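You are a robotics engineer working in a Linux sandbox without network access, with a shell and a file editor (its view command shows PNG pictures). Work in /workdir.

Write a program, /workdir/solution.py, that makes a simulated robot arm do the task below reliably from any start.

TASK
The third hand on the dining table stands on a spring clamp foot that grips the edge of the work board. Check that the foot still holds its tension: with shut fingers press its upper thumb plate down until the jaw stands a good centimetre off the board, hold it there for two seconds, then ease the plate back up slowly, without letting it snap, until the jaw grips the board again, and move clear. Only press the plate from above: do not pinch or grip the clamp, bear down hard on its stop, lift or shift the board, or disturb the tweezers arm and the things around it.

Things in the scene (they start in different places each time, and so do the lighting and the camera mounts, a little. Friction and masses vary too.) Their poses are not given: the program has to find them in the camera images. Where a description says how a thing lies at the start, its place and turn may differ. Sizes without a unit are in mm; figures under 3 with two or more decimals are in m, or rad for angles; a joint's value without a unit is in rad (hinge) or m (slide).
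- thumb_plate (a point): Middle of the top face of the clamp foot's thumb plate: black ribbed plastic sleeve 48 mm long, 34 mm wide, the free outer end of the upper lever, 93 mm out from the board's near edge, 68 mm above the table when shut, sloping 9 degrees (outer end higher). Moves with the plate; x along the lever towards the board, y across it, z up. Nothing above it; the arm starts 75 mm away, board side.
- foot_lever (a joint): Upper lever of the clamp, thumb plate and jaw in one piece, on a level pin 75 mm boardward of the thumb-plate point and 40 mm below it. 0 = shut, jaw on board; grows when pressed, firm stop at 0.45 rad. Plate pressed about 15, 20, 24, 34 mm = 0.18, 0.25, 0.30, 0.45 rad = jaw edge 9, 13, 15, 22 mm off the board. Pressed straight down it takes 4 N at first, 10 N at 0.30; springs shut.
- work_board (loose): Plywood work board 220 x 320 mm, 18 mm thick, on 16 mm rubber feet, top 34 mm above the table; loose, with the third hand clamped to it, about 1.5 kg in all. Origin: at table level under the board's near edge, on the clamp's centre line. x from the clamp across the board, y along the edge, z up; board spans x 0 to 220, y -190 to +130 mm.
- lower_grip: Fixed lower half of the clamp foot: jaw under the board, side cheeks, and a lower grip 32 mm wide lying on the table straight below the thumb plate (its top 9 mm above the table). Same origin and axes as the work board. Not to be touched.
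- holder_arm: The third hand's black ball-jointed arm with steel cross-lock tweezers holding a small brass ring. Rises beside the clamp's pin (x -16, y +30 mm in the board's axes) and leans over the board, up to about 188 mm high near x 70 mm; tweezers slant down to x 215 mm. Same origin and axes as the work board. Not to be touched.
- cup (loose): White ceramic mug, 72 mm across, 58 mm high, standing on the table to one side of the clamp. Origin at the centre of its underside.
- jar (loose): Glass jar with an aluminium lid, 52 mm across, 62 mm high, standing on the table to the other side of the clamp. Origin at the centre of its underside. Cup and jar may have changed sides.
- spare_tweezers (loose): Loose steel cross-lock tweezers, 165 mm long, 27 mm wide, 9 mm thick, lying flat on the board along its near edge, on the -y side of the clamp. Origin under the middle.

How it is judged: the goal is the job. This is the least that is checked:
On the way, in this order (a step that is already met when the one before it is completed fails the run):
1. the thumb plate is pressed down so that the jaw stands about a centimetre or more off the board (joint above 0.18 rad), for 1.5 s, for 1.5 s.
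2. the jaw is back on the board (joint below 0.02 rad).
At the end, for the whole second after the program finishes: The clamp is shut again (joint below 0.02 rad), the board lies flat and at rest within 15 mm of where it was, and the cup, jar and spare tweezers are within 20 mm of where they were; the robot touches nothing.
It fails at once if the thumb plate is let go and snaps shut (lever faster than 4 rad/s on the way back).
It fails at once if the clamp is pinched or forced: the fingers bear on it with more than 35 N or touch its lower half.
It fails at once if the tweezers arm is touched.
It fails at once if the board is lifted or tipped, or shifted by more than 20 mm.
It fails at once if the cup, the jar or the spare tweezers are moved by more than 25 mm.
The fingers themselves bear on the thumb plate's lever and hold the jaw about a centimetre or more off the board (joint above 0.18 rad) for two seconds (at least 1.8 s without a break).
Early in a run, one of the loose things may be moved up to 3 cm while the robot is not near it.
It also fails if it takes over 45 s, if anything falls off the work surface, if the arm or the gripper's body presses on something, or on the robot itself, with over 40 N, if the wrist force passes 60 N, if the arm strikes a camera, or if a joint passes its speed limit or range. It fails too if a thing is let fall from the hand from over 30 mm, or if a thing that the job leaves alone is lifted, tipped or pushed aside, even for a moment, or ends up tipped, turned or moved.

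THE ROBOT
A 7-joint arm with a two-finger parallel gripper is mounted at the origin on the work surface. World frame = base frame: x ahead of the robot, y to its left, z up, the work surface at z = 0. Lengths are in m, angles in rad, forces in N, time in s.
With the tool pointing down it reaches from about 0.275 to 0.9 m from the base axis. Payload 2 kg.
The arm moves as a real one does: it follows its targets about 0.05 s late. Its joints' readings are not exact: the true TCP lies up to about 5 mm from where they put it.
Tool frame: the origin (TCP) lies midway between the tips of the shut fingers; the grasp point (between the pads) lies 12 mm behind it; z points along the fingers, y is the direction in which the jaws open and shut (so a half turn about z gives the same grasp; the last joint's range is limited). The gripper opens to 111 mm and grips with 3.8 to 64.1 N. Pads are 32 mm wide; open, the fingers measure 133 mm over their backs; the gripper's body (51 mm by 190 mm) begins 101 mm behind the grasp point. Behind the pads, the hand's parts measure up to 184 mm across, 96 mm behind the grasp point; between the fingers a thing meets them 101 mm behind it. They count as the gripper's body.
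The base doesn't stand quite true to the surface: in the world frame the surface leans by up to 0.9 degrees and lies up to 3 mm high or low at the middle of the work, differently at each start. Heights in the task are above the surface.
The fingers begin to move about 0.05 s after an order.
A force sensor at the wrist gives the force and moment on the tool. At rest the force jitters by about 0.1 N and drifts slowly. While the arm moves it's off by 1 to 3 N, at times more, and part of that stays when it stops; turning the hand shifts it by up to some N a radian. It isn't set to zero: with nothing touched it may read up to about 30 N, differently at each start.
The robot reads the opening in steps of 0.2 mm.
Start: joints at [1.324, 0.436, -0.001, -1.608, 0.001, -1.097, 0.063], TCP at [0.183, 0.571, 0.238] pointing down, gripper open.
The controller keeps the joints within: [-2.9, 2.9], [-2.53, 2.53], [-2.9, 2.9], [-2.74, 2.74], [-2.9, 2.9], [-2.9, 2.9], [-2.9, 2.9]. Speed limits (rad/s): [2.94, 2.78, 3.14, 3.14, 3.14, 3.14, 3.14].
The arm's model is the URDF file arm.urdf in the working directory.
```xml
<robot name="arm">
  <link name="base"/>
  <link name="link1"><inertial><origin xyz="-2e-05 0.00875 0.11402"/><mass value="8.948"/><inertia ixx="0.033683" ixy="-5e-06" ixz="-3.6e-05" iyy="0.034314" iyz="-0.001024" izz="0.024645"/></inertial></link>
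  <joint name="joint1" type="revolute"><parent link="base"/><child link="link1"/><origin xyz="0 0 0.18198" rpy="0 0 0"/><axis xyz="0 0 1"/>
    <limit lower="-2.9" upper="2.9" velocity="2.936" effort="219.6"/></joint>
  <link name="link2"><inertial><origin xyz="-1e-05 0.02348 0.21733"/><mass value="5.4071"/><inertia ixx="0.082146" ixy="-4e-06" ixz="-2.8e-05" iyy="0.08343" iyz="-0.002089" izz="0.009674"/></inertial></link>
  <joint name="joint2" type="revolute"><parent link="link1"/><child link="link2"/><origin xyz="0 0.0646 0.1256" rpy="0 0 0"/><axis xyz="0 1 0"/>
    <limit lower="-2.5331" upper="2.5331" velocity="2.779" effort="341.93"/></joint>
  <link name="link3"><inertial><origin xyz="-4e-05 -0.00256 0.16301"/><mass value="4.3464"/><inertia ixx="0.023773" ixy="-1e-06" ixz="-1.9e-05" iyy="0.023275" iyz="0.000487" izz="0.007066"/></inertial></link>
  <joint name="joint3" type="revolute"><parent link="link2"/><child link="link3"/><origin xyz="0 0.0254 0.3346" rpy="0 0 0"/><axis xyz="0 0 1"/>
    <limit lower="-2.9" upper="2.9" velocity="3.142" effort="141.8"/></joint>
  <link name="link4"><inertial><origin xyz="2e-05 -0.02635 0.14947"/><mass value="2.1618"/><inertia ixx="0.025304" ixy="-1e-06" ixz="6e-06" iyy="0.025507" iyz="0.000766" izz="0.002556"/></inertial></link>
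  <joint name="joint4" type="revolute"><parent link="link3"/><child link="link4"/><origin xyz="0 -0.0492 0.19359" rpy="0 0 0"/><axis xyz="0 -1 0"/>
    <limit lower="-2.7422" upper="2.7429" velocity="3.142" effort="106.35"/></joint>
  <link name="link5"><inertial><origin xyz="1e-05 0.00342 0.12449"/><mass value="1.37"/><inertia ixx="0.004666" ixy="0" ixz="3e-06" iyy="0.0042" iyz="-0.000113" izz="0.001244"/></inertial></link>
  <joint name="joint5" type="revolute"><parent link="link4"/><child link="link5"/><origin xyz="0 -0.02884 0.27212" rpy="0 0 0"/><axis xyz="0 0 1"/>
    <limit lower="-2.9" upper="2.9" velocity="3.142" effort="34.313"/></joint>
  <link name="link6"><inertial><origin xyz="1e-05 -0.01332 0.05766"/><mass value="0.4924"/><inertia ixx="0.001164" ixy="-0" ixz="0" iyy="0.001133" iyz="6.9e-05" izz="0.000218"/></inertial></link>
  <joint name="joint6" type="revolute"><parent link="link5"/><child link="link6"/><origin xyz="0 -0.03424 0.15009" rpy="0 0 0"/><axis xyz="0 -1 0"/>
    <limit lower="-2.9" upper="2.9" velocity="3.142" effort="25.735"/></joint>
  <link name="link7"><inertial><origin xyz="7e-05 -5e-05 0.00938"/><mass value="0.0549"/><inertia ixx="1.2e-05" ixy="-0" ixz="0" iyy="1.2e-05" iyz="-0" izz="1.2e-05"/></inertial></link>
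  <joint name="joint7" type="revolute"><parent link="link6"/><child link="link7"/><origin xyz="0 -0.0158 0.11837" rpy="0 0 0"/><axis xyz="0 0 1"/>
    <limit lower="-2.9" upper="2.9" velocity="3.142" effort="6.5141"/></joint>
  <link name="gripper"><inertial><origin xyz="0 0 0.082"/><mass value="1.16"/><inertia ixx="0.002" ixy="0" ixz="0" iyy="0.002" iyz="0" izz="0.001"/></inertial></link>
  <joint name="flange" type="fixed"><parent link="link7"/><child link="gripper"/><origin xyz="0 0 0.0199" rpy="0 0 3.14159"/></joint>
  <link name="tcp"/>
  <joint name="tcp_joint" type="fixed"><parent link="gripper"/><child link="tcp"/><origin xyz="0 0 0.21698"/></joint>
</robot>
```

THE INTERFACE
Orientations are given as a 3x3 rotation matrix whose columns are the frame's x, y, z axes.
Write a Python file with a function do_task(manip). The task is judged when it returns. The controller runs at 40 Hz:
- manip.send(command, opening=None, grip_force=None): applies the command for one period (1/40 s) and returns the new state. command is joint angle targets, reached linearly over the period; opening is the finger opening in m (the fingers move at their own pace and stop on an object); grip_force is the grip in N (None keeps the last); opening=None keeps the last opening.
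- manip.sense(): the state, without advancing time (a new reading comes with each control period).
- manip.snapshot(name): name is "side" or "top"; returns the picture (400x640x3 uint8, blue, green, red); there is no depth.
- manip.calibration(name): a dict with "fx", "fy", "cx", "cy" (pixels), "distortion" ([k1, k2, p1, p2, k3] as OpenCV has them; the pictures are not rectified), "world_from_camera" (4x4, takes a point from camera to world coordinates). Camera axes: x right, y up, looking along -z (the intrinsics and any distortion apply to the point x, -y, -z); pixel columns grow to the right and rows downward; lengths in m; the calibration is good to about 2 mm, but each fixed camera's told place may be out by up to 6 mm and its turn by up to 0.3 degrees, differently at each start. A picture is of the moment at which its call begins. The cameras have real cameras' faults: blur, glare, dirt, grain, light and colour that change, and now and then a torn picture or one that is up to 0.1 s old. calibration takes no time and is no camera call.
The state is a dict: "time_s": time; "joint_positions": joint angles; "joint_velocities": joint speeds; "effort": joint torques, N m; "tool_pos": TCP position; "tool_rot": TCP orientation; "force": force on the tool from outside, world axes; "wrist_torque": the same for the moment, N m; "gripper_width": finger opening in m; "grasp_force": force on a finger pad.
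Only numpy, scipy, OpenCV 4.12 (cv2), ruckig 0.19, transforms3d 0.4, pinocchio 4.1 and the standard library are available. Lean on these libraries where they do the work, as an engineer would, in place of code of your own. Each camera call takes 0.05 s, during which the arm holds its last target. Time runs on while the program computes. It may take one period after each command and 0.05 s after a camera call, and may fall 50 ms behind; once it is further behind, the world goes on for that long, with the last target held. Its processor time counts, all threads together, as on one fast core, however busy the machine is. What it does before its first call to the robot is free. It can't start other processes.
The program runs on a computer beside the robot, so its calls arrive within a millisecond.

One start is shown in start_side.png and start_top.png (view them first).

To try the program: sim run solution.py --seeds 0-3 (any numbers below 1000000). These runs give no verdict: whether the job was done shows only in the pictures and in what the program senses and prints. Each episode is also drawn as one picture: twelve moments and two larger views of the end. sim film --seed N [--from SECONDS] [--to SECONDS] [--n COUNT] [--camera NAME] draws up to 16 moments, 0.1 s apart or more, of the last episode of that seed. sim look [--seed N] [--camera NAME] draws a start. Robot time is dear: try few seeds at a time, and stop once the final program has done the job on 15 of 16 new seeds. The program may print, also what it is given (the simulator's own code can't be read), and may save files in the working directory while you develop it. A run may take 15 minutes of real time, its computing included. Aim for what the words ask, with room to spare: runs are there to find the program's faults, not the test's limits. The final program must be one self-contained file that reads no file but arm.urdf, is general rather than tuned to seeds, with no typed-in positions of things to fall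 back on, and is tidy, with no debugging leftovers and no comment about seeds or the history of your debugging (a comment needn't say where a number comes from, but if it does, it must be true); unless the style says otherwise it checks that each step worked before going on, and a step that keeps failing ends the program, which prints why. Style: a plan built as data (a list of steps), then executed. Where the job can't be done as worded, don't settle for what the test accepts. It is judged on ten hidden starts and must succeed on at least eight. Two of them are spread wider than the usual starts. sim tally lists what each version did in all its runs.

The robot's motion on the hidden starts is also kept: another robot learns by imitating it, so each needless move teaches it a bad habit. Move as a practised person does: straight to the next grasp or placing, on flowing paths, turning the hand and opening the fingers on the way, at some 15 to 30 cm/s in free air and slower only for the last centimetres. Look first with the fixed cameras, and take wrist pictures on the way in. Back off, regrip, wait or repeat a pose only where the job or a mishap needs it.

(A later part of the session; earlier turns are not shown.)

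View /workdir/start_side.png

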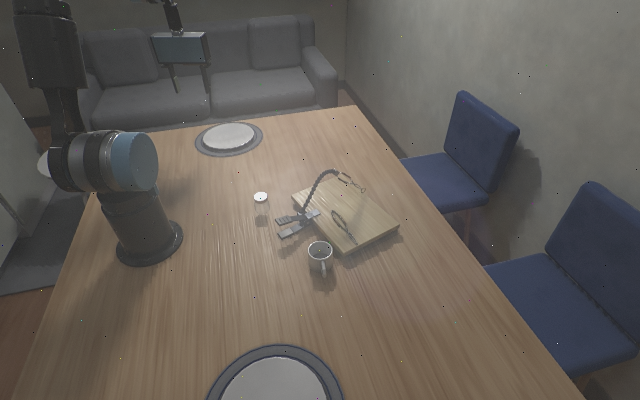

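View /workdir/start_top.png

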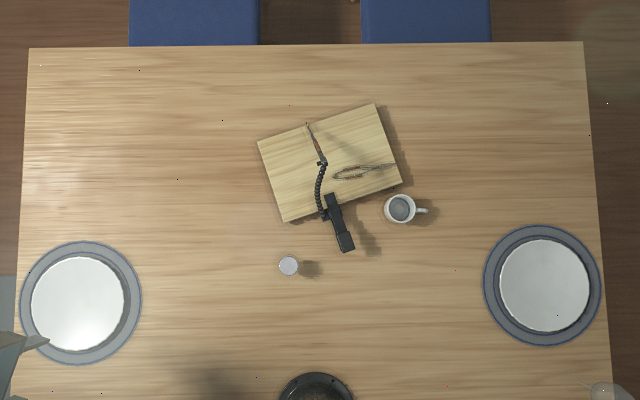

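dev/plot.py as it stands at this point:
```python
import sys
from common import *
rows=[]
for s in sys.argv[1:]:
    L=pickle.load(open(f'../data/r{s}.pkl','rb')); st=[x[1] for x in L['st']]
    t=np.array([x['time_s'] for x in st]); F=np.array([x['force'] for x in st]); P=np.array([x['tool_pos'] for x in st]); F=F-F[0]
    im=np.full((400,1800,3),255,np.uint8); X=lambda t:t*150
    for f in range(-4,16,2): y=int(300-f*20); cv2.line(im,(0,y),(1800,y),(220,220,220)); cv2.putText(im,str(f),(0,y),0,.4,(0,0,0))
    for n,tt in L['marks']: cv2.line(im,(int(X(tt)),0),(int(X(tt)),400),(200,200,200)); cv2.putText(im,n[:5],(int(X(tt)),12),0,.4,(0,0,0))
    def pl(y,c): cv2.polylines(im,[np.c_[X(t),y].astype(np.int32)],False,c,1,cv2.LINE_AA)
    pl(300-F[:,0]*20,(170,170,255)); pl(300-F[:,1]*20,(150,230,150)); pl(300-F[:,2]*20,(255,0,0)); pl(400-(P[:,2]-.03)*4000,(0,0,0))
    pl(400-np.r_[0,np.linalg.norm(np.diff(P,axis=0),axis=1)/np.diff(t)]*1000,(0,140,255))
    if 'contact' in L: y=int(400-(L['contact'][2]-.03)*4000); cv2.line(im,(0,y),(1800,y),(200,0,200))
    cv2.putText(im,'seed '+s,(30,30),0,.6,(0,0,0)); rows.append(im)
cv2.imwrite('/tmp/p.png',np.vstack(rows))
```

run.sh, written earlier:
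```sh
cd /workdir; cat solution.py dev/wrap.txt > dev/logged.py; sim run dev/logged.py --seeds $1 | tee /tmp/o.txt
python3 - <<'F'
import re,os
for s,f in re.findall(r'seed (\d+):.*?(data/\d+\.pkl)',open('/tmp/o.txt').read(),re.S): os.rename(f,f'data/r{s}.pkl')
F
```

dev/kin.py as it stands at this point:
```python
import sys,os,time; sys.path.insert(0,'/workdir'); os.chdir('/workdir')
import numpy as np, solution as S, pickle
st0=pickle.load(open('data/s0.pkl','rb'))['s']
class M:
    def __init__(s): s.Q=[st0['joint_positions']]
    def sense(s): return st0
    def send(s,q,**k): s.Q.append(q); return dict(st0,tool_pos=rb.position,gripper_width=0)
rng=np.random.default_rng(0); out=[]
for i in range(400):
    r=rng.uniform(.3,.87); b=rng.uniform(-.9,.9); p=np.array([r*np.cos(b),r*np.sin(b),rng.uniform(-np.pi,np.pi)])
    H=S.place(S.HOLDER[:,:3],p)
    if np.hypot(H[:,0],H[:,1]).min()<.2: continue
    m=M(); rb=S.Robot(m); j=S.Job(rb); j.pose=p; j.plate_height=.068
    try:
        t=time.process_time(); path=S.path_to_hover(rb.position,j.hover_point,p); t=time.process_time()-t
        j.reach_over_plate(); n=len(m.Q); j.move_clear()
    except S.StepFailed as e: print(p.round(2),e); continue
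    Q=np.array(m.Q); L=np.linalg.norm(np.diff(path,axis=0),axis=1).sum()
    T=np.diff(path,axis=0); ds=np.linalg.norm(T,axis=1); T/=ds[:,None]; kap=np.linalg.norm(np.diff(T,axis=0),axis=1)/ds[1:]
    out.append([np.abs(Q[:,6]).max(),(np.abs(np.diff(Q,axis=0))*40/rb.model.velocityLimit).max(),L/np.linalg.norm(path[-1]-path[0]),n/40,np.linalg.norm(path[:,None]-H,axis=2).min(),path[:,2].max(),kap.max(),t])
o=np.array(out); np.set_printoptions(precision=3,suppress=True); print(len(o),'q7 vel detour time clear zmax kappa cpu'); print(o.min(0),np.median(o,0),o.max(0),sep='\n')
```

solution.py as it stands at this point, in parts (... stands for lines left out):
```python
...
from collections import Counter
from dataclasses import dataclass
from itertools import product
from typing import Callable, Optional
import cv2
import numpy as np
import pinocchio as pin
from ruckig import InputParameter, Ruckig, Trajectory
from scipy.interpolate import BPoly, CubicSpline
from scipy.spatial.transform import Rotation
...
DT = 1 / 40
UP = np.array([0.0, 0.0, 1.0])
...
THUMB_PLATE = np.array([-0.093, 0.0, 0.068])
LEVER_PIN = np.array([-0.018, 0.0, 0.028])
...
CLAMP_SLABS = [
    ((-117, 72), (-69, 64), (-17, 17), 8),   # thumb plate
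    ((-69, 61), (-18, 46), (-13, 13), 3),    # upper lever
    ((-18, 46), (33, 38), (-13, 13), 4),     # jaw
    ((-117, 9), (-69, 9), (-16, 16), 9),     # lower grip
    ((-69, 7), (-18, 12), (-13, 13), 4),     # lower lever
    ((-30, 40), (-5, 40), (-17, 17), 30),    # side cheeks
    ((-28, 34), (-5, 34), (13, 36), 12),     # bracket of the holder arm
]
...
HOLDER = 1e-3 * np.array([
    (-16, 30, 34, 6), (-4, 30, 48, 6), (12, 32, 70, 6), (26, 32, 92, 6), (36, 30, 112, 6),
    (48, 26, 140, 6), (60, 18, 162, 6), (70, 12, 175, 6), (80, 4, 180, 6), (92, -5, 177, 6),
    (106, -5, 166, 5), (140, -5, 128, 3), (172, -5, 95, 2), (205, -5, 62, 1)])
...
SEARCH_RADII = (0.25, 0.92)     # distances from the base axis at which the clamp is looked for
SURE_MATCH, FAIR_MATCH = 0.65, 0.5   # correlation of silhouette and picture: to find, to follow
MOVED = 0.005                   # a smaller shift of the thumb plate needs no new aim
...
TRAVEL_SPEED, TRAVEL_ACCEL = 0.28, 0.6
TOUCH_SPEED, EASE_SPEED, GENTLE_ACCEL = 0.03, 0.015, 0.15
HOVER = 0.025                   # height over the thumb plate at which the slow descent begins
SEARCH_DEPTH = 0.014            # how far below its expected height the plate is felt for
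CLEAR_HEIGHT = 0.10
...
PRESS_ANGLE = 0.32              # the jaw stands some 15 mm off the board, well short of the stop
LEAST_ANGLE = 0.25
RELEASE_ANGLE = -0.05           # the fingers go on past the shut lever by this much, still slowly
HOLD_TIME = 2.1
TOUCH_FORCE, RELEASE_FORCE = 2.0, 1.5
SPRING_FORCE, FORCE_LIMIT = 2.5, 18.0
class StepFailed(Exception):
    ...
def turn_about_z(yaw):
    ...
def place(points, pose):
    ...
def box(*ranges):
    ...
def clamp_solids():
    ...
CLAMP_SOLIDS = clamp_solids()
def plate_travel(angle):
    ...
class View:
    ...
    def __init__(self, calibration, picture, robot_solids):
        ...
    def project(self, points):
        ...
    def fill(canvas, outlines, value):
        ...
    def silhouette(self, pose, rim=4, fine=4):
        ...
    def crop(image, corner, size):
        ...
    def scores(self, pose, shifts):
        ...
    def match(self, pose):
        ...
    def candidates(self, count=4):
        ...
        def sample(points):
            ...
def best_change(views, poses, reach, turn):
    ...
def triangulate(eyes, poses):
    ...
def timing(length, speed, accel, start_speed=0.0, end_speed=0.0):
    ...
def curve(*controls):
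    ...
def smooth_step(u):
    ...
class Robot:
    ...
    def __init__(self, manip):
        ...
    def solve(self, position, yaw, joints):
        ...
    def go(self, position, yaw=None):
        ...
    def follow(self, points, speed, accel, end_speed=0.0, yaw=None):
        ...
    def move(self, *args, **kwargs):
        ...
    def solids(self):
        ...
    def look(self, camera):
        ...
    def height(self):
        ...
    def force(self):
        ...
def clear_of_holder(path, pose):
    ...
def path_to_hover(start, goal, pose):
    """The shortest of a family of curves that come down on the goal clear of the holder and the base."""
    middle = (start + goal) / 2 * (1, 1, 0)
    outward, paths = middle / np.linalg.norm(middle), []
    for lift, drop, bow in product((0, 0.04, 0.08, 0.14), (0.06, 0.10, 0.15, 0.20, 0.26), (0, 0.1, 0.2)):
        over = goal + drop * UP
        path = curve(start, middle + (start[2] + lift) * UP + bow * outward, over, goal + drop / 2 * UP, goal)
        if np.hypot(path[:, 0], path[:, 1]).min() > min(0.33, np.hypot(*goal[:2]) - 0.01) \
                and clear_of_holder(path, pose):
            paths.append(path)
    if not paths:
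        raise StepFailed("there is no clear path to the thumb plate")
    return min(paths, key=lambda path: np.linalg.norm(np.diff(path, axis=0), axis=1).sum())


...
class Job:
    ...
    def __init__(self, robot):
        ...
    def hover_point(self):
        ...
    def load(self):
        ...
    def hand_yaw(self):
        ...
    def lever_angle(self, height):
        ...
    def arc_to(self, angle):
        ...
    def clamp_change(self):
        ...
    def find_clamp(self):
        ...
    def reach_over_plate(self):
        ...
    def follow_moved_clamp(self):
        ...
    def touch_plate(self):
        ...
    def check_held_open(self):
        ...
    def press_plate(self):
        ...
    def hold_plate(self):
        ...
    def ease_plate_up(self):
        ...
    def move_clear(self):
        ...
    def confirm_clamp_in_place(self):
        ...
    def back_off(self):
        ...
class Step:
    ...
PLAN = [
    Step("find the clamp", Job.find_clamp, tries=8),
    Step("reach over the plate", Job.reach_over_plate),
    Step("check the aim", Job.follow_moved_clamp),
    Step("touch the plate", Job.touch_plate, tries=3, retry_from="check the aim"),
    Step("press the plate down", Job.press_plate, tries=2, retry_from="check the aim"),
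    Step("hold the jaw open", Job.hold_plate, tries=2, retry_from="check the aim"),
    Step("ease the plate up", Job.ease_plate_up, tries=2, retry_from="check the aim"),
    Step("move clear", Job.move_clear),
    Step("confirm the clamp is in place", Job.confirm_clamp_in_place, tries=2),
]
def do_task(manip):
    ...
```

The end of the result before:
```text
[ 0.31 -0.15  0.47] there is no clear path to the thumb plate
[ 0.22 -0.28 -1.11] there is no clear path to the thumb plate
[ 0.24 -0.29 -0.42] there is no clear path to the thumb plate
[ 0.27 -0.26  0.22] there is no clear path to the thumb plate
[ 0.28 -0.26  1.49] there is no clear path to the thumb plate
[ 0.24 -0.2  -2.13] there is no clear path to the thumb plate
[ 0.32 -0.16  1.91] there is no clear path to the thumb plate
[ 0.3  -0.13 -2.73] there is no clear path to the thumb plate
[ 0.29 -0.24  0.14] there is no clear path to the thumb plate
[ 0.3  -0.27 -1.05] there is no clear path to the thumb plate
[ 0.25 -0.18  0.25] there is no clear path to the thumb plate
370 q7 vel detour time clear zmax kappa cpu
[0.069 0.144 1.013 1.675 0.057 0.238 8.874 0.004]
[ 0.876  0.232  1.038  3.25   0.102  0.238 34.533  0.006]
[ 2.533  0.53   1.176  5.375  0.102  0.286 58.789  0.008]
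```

```bash
cd /workdir; python3 - <<'E'
s=open('solution.py').read()
old=s[s.index("    for lift, drop, bow in product("):s.index("    if not paths:")]
new='''    least_radius = min(0.33, np.hypot(*goal[:2]) - 0.03)
    for lift, drop, bow in product((0, 0.04, 0.08, 0.14), (0.12, 0.16, 0.21, 0.27), (0, 0.1, 0.2, 0.3, 0.45)):
        midway = middle + (start[2] + lift) * UP + bow * outward
        path = curve(start, midway, goal + drop * UP, goal)
        if np.hypot(path[:, 0], path[:, 1]).min() > least_radius and clear_of_holder(path, pose):
            paths.append(path)
'''
s=s.replace(old,new); open('solution.py','w').write(s)
k=open('dev/kin.py').read()
k=k.replace("s.Q.append(q);","s.Q.append(q); s.P.append(rb.position);").replace("s.Q=[st0['joint_positions']]","s.Q=[st0['joint_positions']]; s.P=[]").replace("kap.max(),t]","np.linalg.norm(np.diff(m.P[:n-1],2,axis=0),axis=1).max()*1600,t]")
open('dev/kin.py','w').write(k)
E
python3 dev/kin.py; bash dev/run.sh 3-8
```

```text
[ 0.22 -0.28 -1.11] there is no clear path to the thumb plate
380 q7 vel detour time clear zmax kappa cpu
[0.068 0.148 1.021 1.7   0.062 0.238 0.671 0.003]
[0.876 0.232 1.061 3.312 0.102 0.238 0.81  0.006]
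[2.533 0.542 1.188 5.375 0.102 0.283 0.855 0.008]
seed 3: ran (13.43 s, 0.28 s of it while the program computed)
  peaks (forces smoothed over 0.04 s; joint_speed as a share of its limit): {'wrist_N': 9.89, 'joint_speed': 0.2}
  printed:
    thumb plate at [ 0.619 -0.275  0.068], board turned 143 deg (matches 0.89, 0.67)
    plate held 25 mm down for 2.1 s
    plate back within 0.6 mm of its first height
    done: the foot holds its tension (10.1 N with the jaw open) and is shut again
    data/1799213914953357.pkl [('find ', 0.0), ('reach', 0.38), ('check', 4.56), ('touch', 4.76), ('press', 5.66), ('hold ', 6.66), ('ease ', 8.81), ('move ', 11.06), ('confi', 12.08)]
seed 4: ran (12.14 s, 0.29 s of it while the program computed)
  peaks (forces smoothed over 0.04 s; joint_speed as a share of its limit): {'wrist_N': 8.15, 'joint_speed': 0.21}
  printed:
    thumb plate at [ 0.523 -0.016  0.068], board turned -31 deg (matches 0.92, 0.70)
    plate held 26 mm down for 2.1 s
    plate back within 0.5 mm of its first height
    done: the foot holds its tension (8.5 N with the jaw open) and is shut again
    data/1799213913535709.pkl [('find ', 0.0), ('reach', 0.39), ('check', 3.59), ('touch', 3.69), ('press', 4.37), ('hold ', 5.37), ('ease ', 7.52), ('move ', 9.77), ('confi', 10.79)]
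seed 5: ran (11.6 s, 0.33 s of it while the program computed)
  peaks (forces smoothed over 0.04 s; joint_speed as a share of its limit): {'wrist_N': 10.78, 'joint_speed': 0.2}
  printed:
    thumb plate at [0.562 0.247 0.069], board turned -96 deg (matches 0.85, 0.83)
    plate held 25 mm down for 2.1 s
    plate back within 0.2 mm of its first height
    done: the foot holds its tension (10.8 N with the jaw open) and is shut again
    data/1799213913253146.pkl [('find ', 0.0), ('reach', 0.42), ('check', 3.02), ('touch', 3.08), ('press', 3.83), ('hold ', 4.83), ('ease ', 6.97), ('move ', 9.22), ('confi', 10.25)]
seed 6: ran (12.87 s, 0.2 s of it while the program computed)
  peaks (forces smoothed over 0.04 s; joint_speed as a share of its limit): {'wrist_N': 12.39, 'joint_speed': 0.24}
  printed:
    thumb plate at [ 0.556 -0.203  0.07 ], board turned 83 deg (matches 0.86, 0.91)
    plate held 25 mm down for 2.1 s
    plate back within 0.7 mm of its first height
    done: the foot holds its tension (12.1 N with the jaw open) and is shut again
    data/1799213913745508.pkl [('find ', 0.0), ('reach', 0.3), ('check', 4.22), ('touch', 4.28), ('press', 5.1), ('hold ', 6.1), ('ease ', 8.25), ('move ', 10.5), ('confi', 11.53)]
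seed 7: ran (12.72 s, 0.32 s of it while the program computed)
  peaks (forces smoothed over 0.04 s; joint_speed as a share of its limit): {'wrist_N': 11.3, 'joint_speed': 0.29}
  printed:
    thumb plate at [ 0.709 -0.001  0.069], board turned 127 deg (matches 0.86, 0.75)
    plate held 25 mm down for 2.1 s
    plate back within 0.7 mm of its first height
    done: the foot holds its tension (11.3 N with the jaw open) and is shut again
    data/1799213925328257.pkl [('find ', 0.0), ('reach', 0.42), ('check', 4.09), ('touch', 4.14), ('press', 4.94), ('hold ', 5.94), ('ease ', 8.09), ('move ', 10.34), ('confi', 11.37)]
seed 8: ran (11.43 s, 0.31 s of it while the program computed)
  peaks (forces smoothed over 0.04 s; joint_speed as a share of its limit): {'wrist_N': 11.31, 'joint_speed': 0.2}
  printed:
    thumb plate at [0.417 0.187 0.067], board turned -16 deg (matches 0.88, 0.73)
    plate held 26 mm down for 2.1 s
    plate back within 0.5 mm of its first height
    done: the foot holds its tension (11.5 N with the jaw open) and is shut again
    data/1799213924722681.pkl [('find ', 0.0), ('reach', 0.41), ('check', 2.83), ('touch', 2.88), ('press', 3.66), ('hold ', 4.66), ('ease ', 6.81), ('move ', 9.06), ('confi', 10.08)]
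seed 3 drawn, picture: /workdir/pics/film_33_3.png
seed 4 drawn, picture: /workdir/pics/film_33_4.png
seed 5 drawn, picture: /workdir/pics/film_33_5.png
seed 6 drawn, picture: /workdir/pics/film_33_6.png
seed 7 drawn, picture: /workdir/pics/film_33_7.png
seed 8 drawn, picture: /workdir/pics/film_33_8.png
6 run
```

```bash
cd /workdir/dev; python3 ang.py 3 4 5 6 7 8; python3 plot.py 3 4 6 8; python3 -c "
import cv2; a=cv2.imread('/tmp/a.png'); cv2.imwrite('/tmp/a.png',cv2.resize(a,None,fx=.7,fy=.7,interpolation=cv2.INTER_AREA))"
```

View /tmp/a.png

View /tmp/p.png

View /workdir/pics/film_33_3.png

```text
3 ['find  0.02(0.67)', 'check 0.00(0.65)', 'check 0.00(0.65)', 'hold  0.22(0.76)', 'confi 0.02(0.66)']
4 ['find  0.00(0.70)', 'check 0.00(0.67)', 'hold  0.24(0.56)', 'confi 0.00(0.70)']
5 ['find  0.02(0.83)', 'check 0.00(0.79)', 'hold  0.20(0.76)', 'confi 0.02(0.81)']
6 ['find  0.02(0.91)', 'check 0.00(0.85)', 'hold  0.00(0.00)', 'confi 0.00(0.86)']
7 ['find  0.00(0.75)', 'check 0.00(0.75)', 'hold  0.30(0.80)', 'confi 0.00(0.81)']
8 ['find  0.00(0.73)', 'check 0.00(0.72)', 'hold  0.28(0.60)', 'confi 0.00(0.72)']
```

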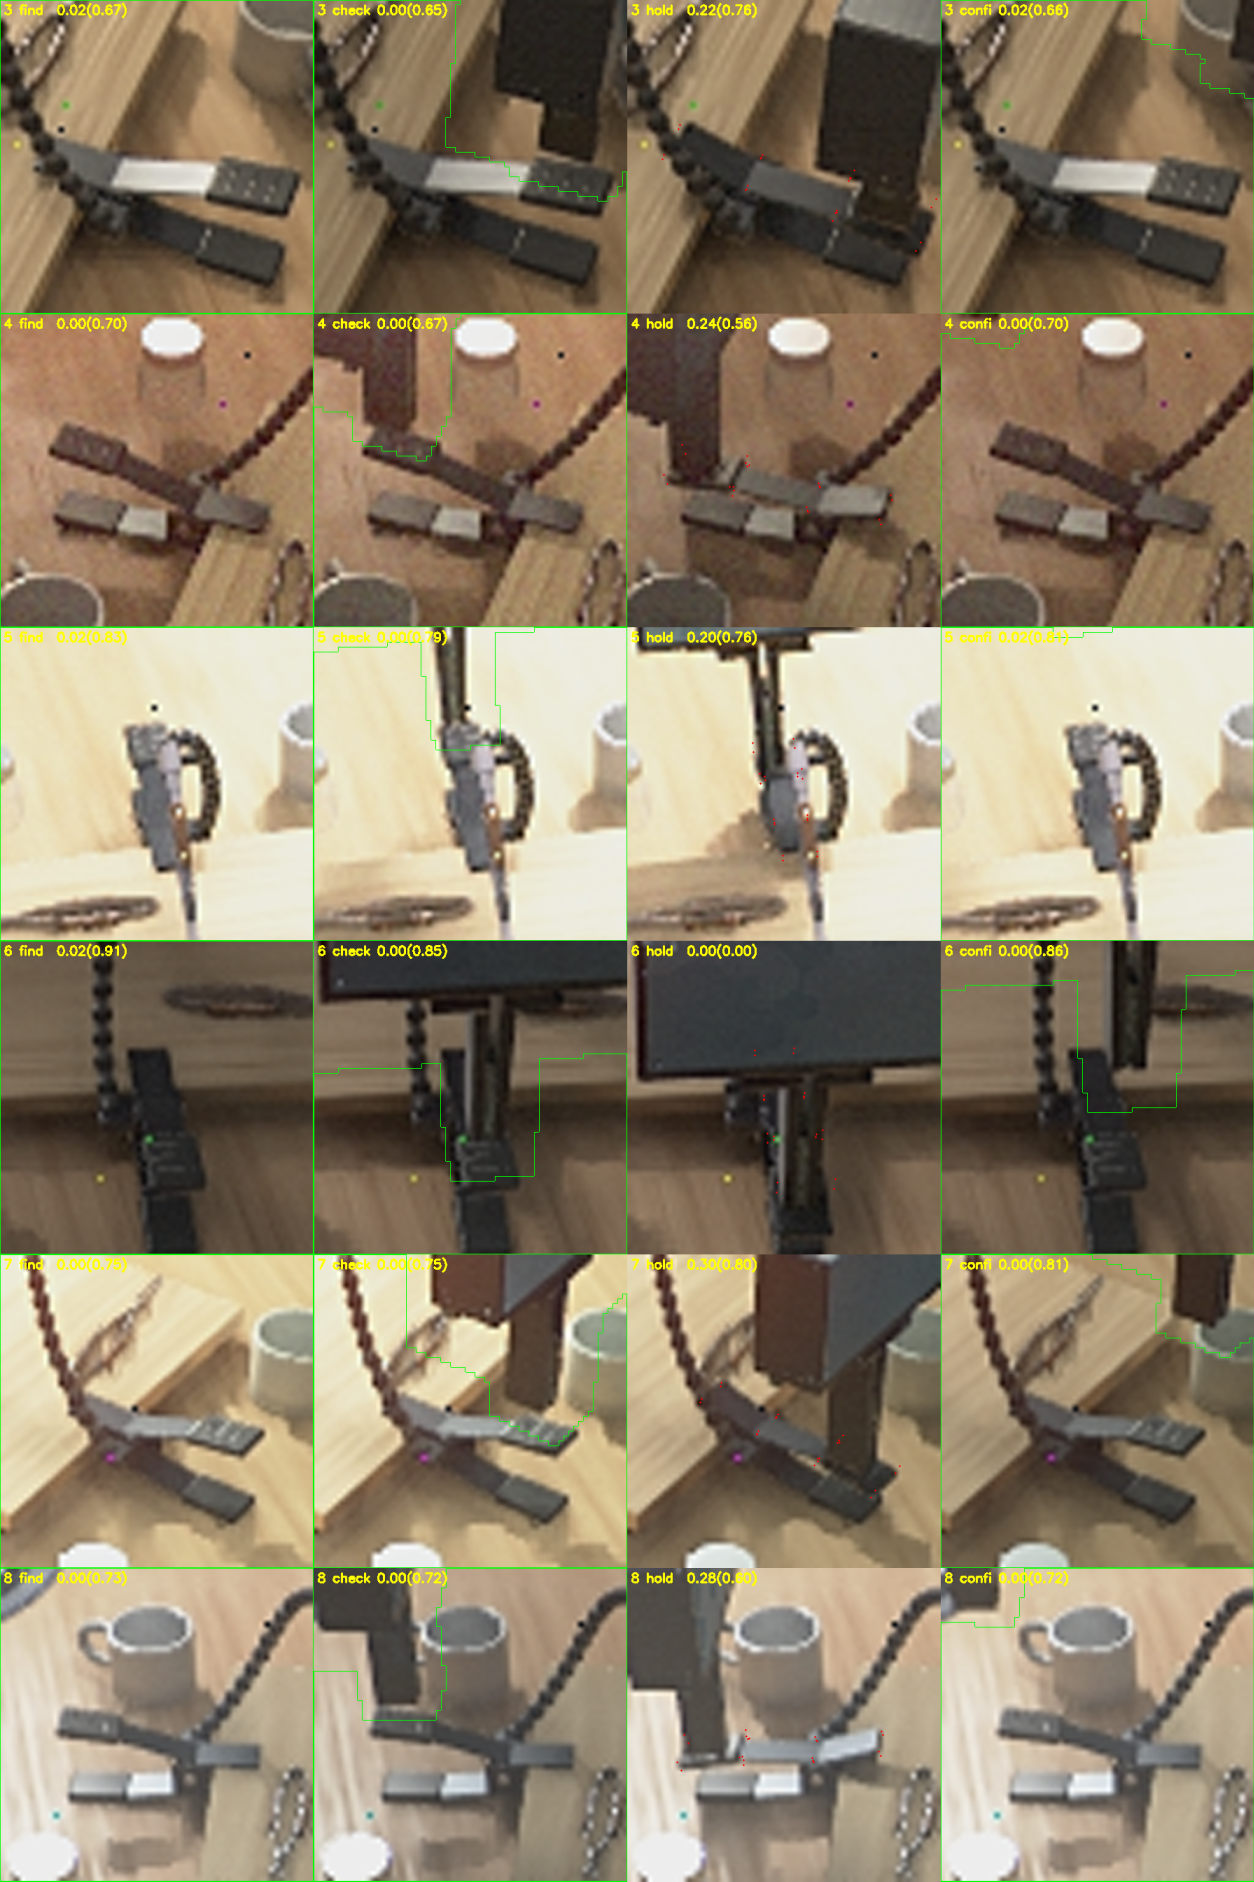

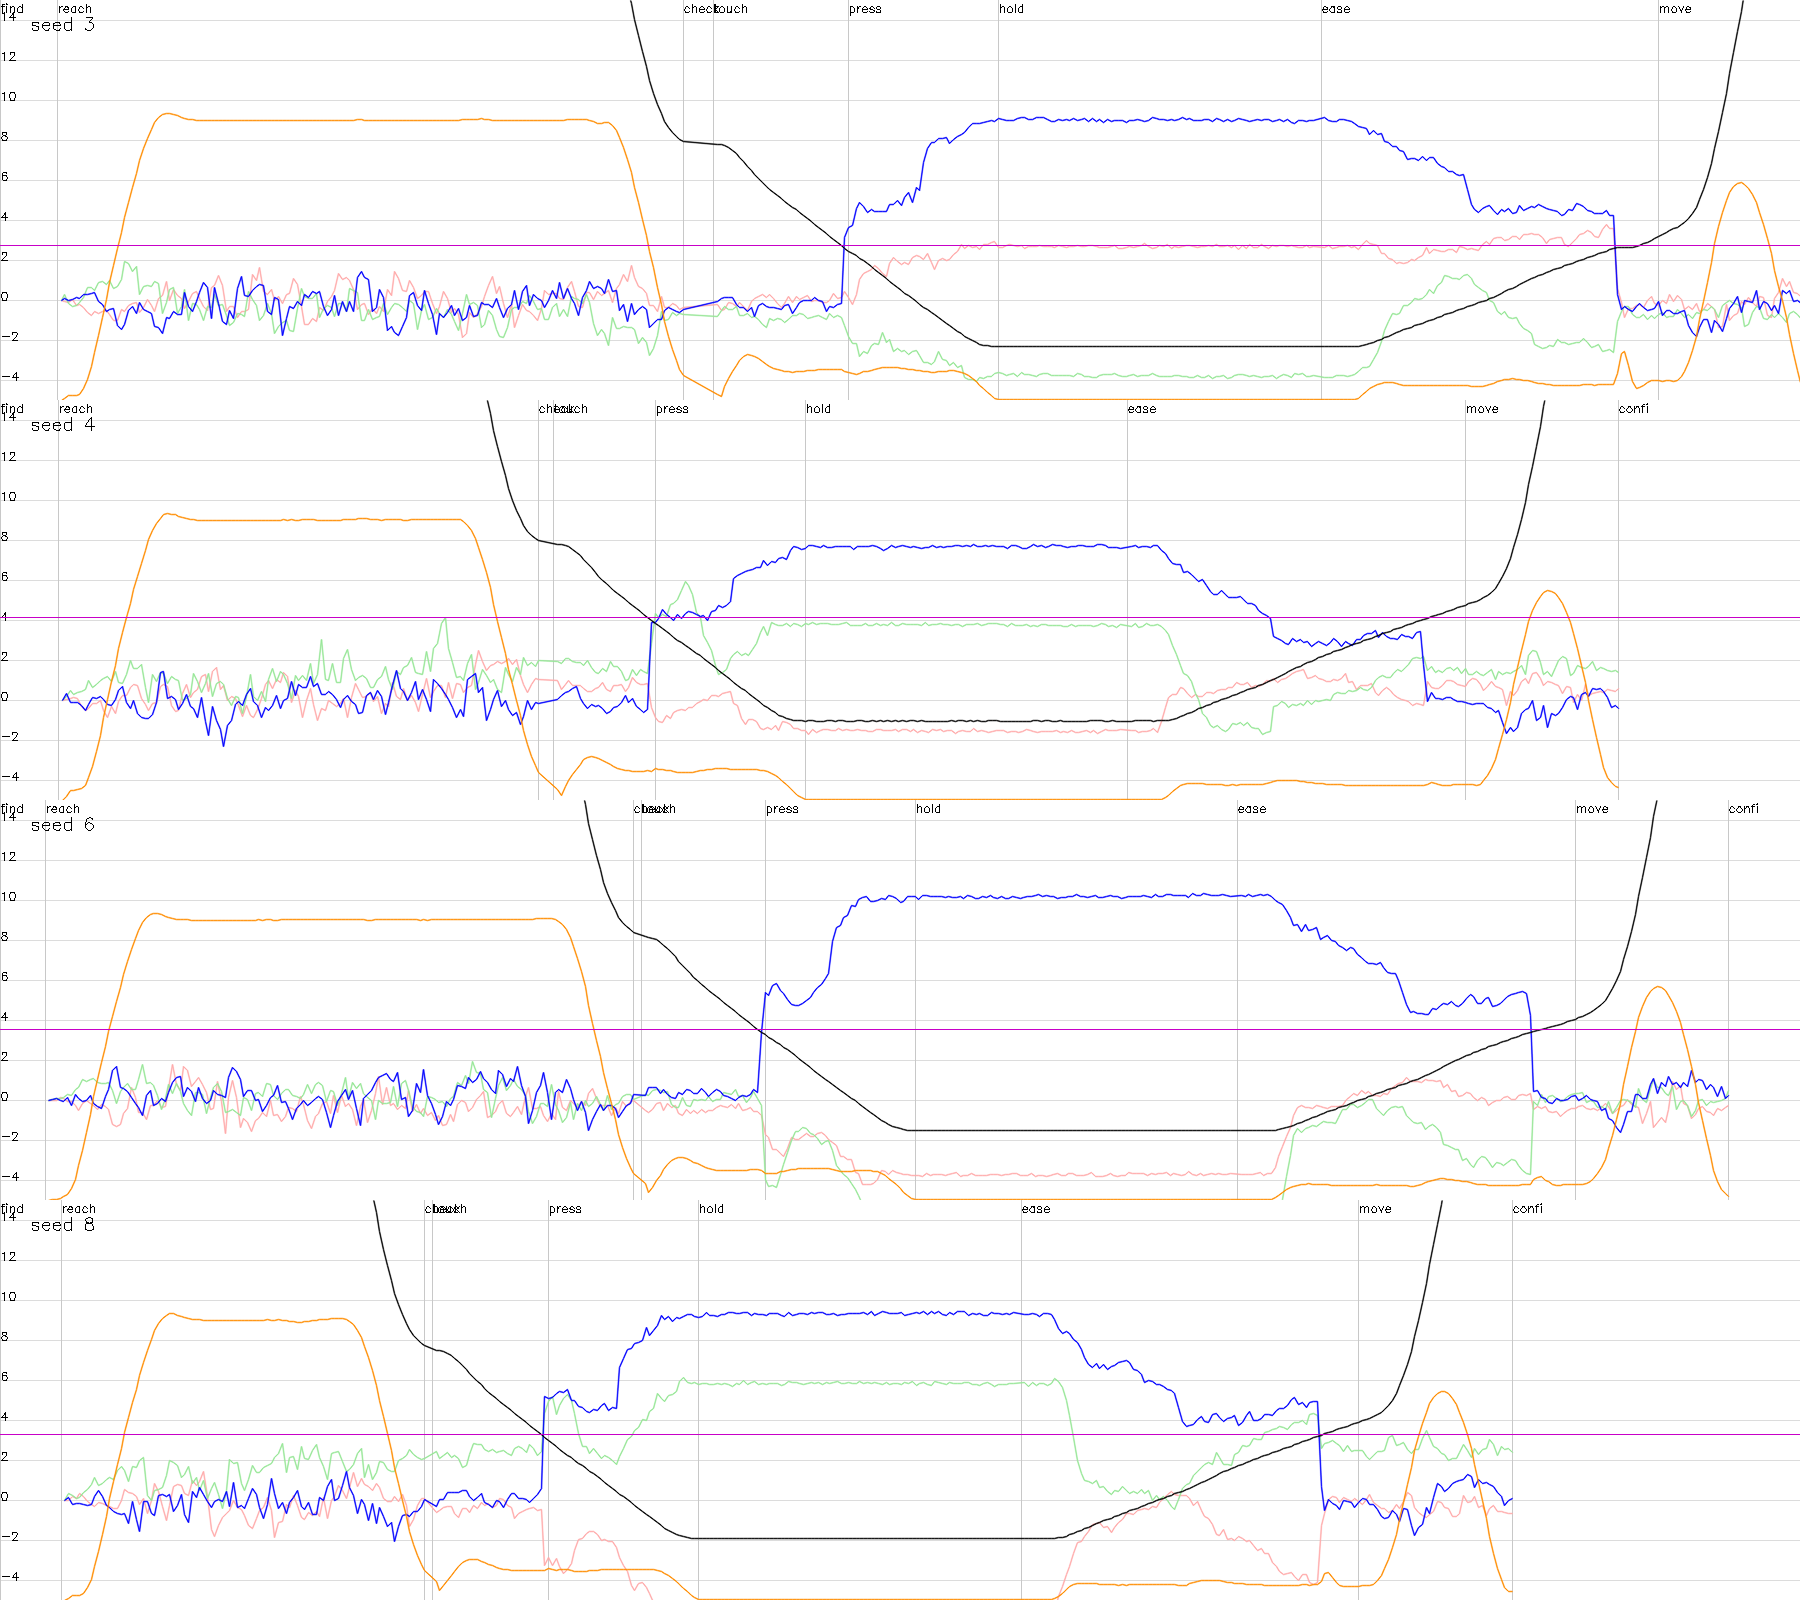

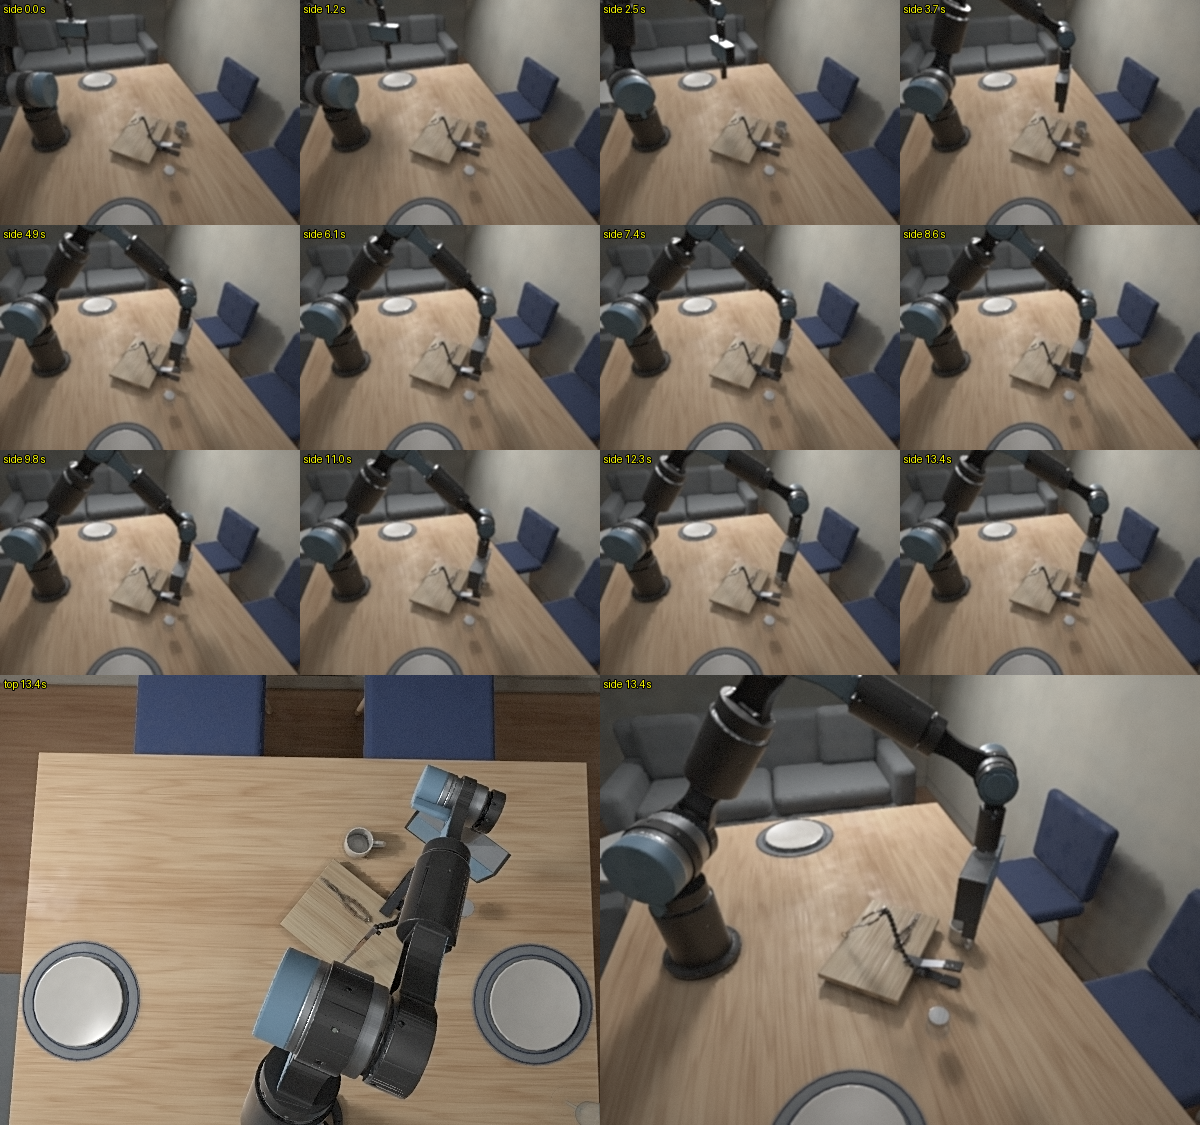

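```bash
cd /workdir; python3 - <<'E'
w=open('dev/wrap.txt').read()
w=w.replace("            if step.name.startswith('hold'):","""            if step.name.startswith('find') and INJECT:
                rng=np.random.default_rng(int(abs(job.pose[0])*1e6)); a=rng.uniform(0,6.28); d=np.array([.03*np.cos(a),.03*np.sin(a),rng.uniform(-.08,.08)])
                L['true']=dict(job.seen); L['true_pose']=job.pose
                job.pose=job.pose+d; job.seen={k:v+d for k,v in job.seen.items()}; print('injected',d.round(3))
            if step.name.startswith('check') and INJECT: print('residual',(job.pose-L['true_pose']).round(4))
            if step.name.startswith('hold'):""")
open('dev/wrap.txt','w').write(w)
r=open('dev/run.sh').read().replace("> dev/logged.py;","> dev/logged.py; echo \"INJECT=${2:-0}\" >> dev/logged.py;")
open('dev/run.sh','w').write(r)
E
bash dev/run.sh 11-15 1
```

```text
seed 11: ran (12.82 s, 0.27 s of it while the program computed)
  peaks (forces smoothed over 0.04 s; joint_speed as a share of its limit): {'wrist_N': 10.33, 'joint_speed': 0.17}
  printed:
    thumb plate at [0.667 0.212 0.068], board turned -133 deg (matches 0.82, 0.69)
    injected [-0.017  0.025 -0.043]
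    the clamp has moved by 29 mm: aiming anew
    residual [-0.0001  0.0017  0.0074]
    plate held 25 mm down for 2.1 s
    plate back within 0.1 mm of its first height
    done: the foot holds its tension (10.4 N with the jaw open) and is shut again
    data/1799213972166997.pkl [('find ', 0.0), ('reach', 0.37), ('check', 3.22), ('touch', 3.99), ('press', 5.04), ('hold ', 6.04), ('ease ', 8.19), ('move ', 10.44), ('confi', 11.47)]
seed 12: ran (13.25 s, 0.28 s of it while the program computed)
  peaks (forces smoothed over 0.04 s; joint_speed as a share of its limit): {'wrist_N': 11.81, 'joint_speed': 0.31}
  printed:
    thumb plate at [0.641 0.058 0.068], board turned 141 deg (matches 0.89, 0.80)
    injected [0.03  0.005 0.008]
    the clamp has moved by 29 mm: aiming anew
    residual [ 0.0015 -0.0008  0.033 ]
    plate held 25 mm down for 2.1 s
    plate back within 0.2 mm of its first height
    done: the foot holds its tension (12.0 N with the jaw open) and is shut again
    data/1799213971364875.pkl [('find ', 0.0), ('reach', 0.38), ('check', 3.77), ('touch', 4.55), ('press', 5.47), ('hold ', 6.47), ('ease ', 8.62), ('move ', 10.88), ('confi', 11.9)]
seed 13: ran (13.47 s, 0.24 s of it while the program computed)
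  peaks (forces smoothed over 0.04 s; joint_speed as a share of its limit): {'wrist_N': 12.35, 'joint_speed': 0.2}
  printed:
    thumb plate at [ 0.652 -0.097  0.068], board turned 75 deg (matches 0.81, 0.87)
    injected [-0.026  0.014 -0.048]
    the clamp has moved by 30 mm: aiming anew
    residual [-0.0013 -0.0016  0.0022]
    plate held 25 mm down for 2.1 s
    plate back within 0.5 mm of its first height
    done: the foot holds its tension (12.2 N with the jaw open) and is shut again
    data/1799213972729231.pkl [('find ', 0.0), ('reach', 0.34), ('check', 3.94), ('touch', 4.72), ('press', 5.69), ('hold ', 6.69), ('ease ', 8.84), ('move ', 11.09), ('confi', 12.12)]
seed 14: ran (14.06 s, 0.23 s of it while the program computed)
  peaks (forces smoothed over 0.04 s; joint_speed as a share of its limit): {'wrist_N': 11.45, 'joint_speed': 0.22}
  printed:
    thumb plate at [ 0.666 -0.193  0.067], board turned 89 deg (matches 0.85, 0.74)
    injected [ 0.027 -0.013 -0.05 ]
    the clamp has moved by 30 mm: aiming anew
    residual [ 0.0002 -0.0007  0.0004]
    plate held 25 mm down for 2.1 s
    plate back within 0.7 mm of its first height
    done: the foot holds its tension (11.7 N with the jaw open) and is shut again
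    data/1799213973684924.pkl [('find ', 0.0), ('reach', 0.33), ('check', 4.51), ('touch', 5.38), ('press', 6.23), ('hold ', 7.23), ('ease ', 9.38), ('move ', 11.63), ('confi', 12.66)]
seed 15: ran (13.05 s, 0.28 s of it while the program computed)
  peaks (forces smoothed over 0.04 s; joint_speed as a share of its limit): {'wrist_N': 12.49, 'joint_speed': 0.2}
  printed:
    thumb plate at [0.588 0.061 0.067], board turned 67 deg (matches 0.79, 0.81)
    injected [-0.029 -0.006 -0.004]
    the clamp has moved by 30 mm: aiming anew
    residual [-0.0015  0.0064 -0.0537]
    plate held 25 mm down for 2.1 s
    plate back within 0.2 mm of its first height
    done: the foot holds its tension (12.5 N with the jaw open) and is shut again
    data/1799213984278927.pkl [('find ', 0.0), ('reach', 0.38), ('check', 3.45), ('touch', 4.22), ('press', 5.22), ('hold ', 6.22), ('ease ', 8.38), ('move ', 10.62), ('confi', 11.65)]
seed 11 drawn, picture: /workdir/pics/film_38_11.png
seed 12 drawn, picture: /workdir/pics/film_38_12.png
seed 13 drawn, picture: /workdir/pics/film_38_13.png
seed 14 drawn, picture: /workdir/pics/film_38_14.png
seed 15 drawn, picture: /workdir/pics/film_38_15.png
5 run
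```

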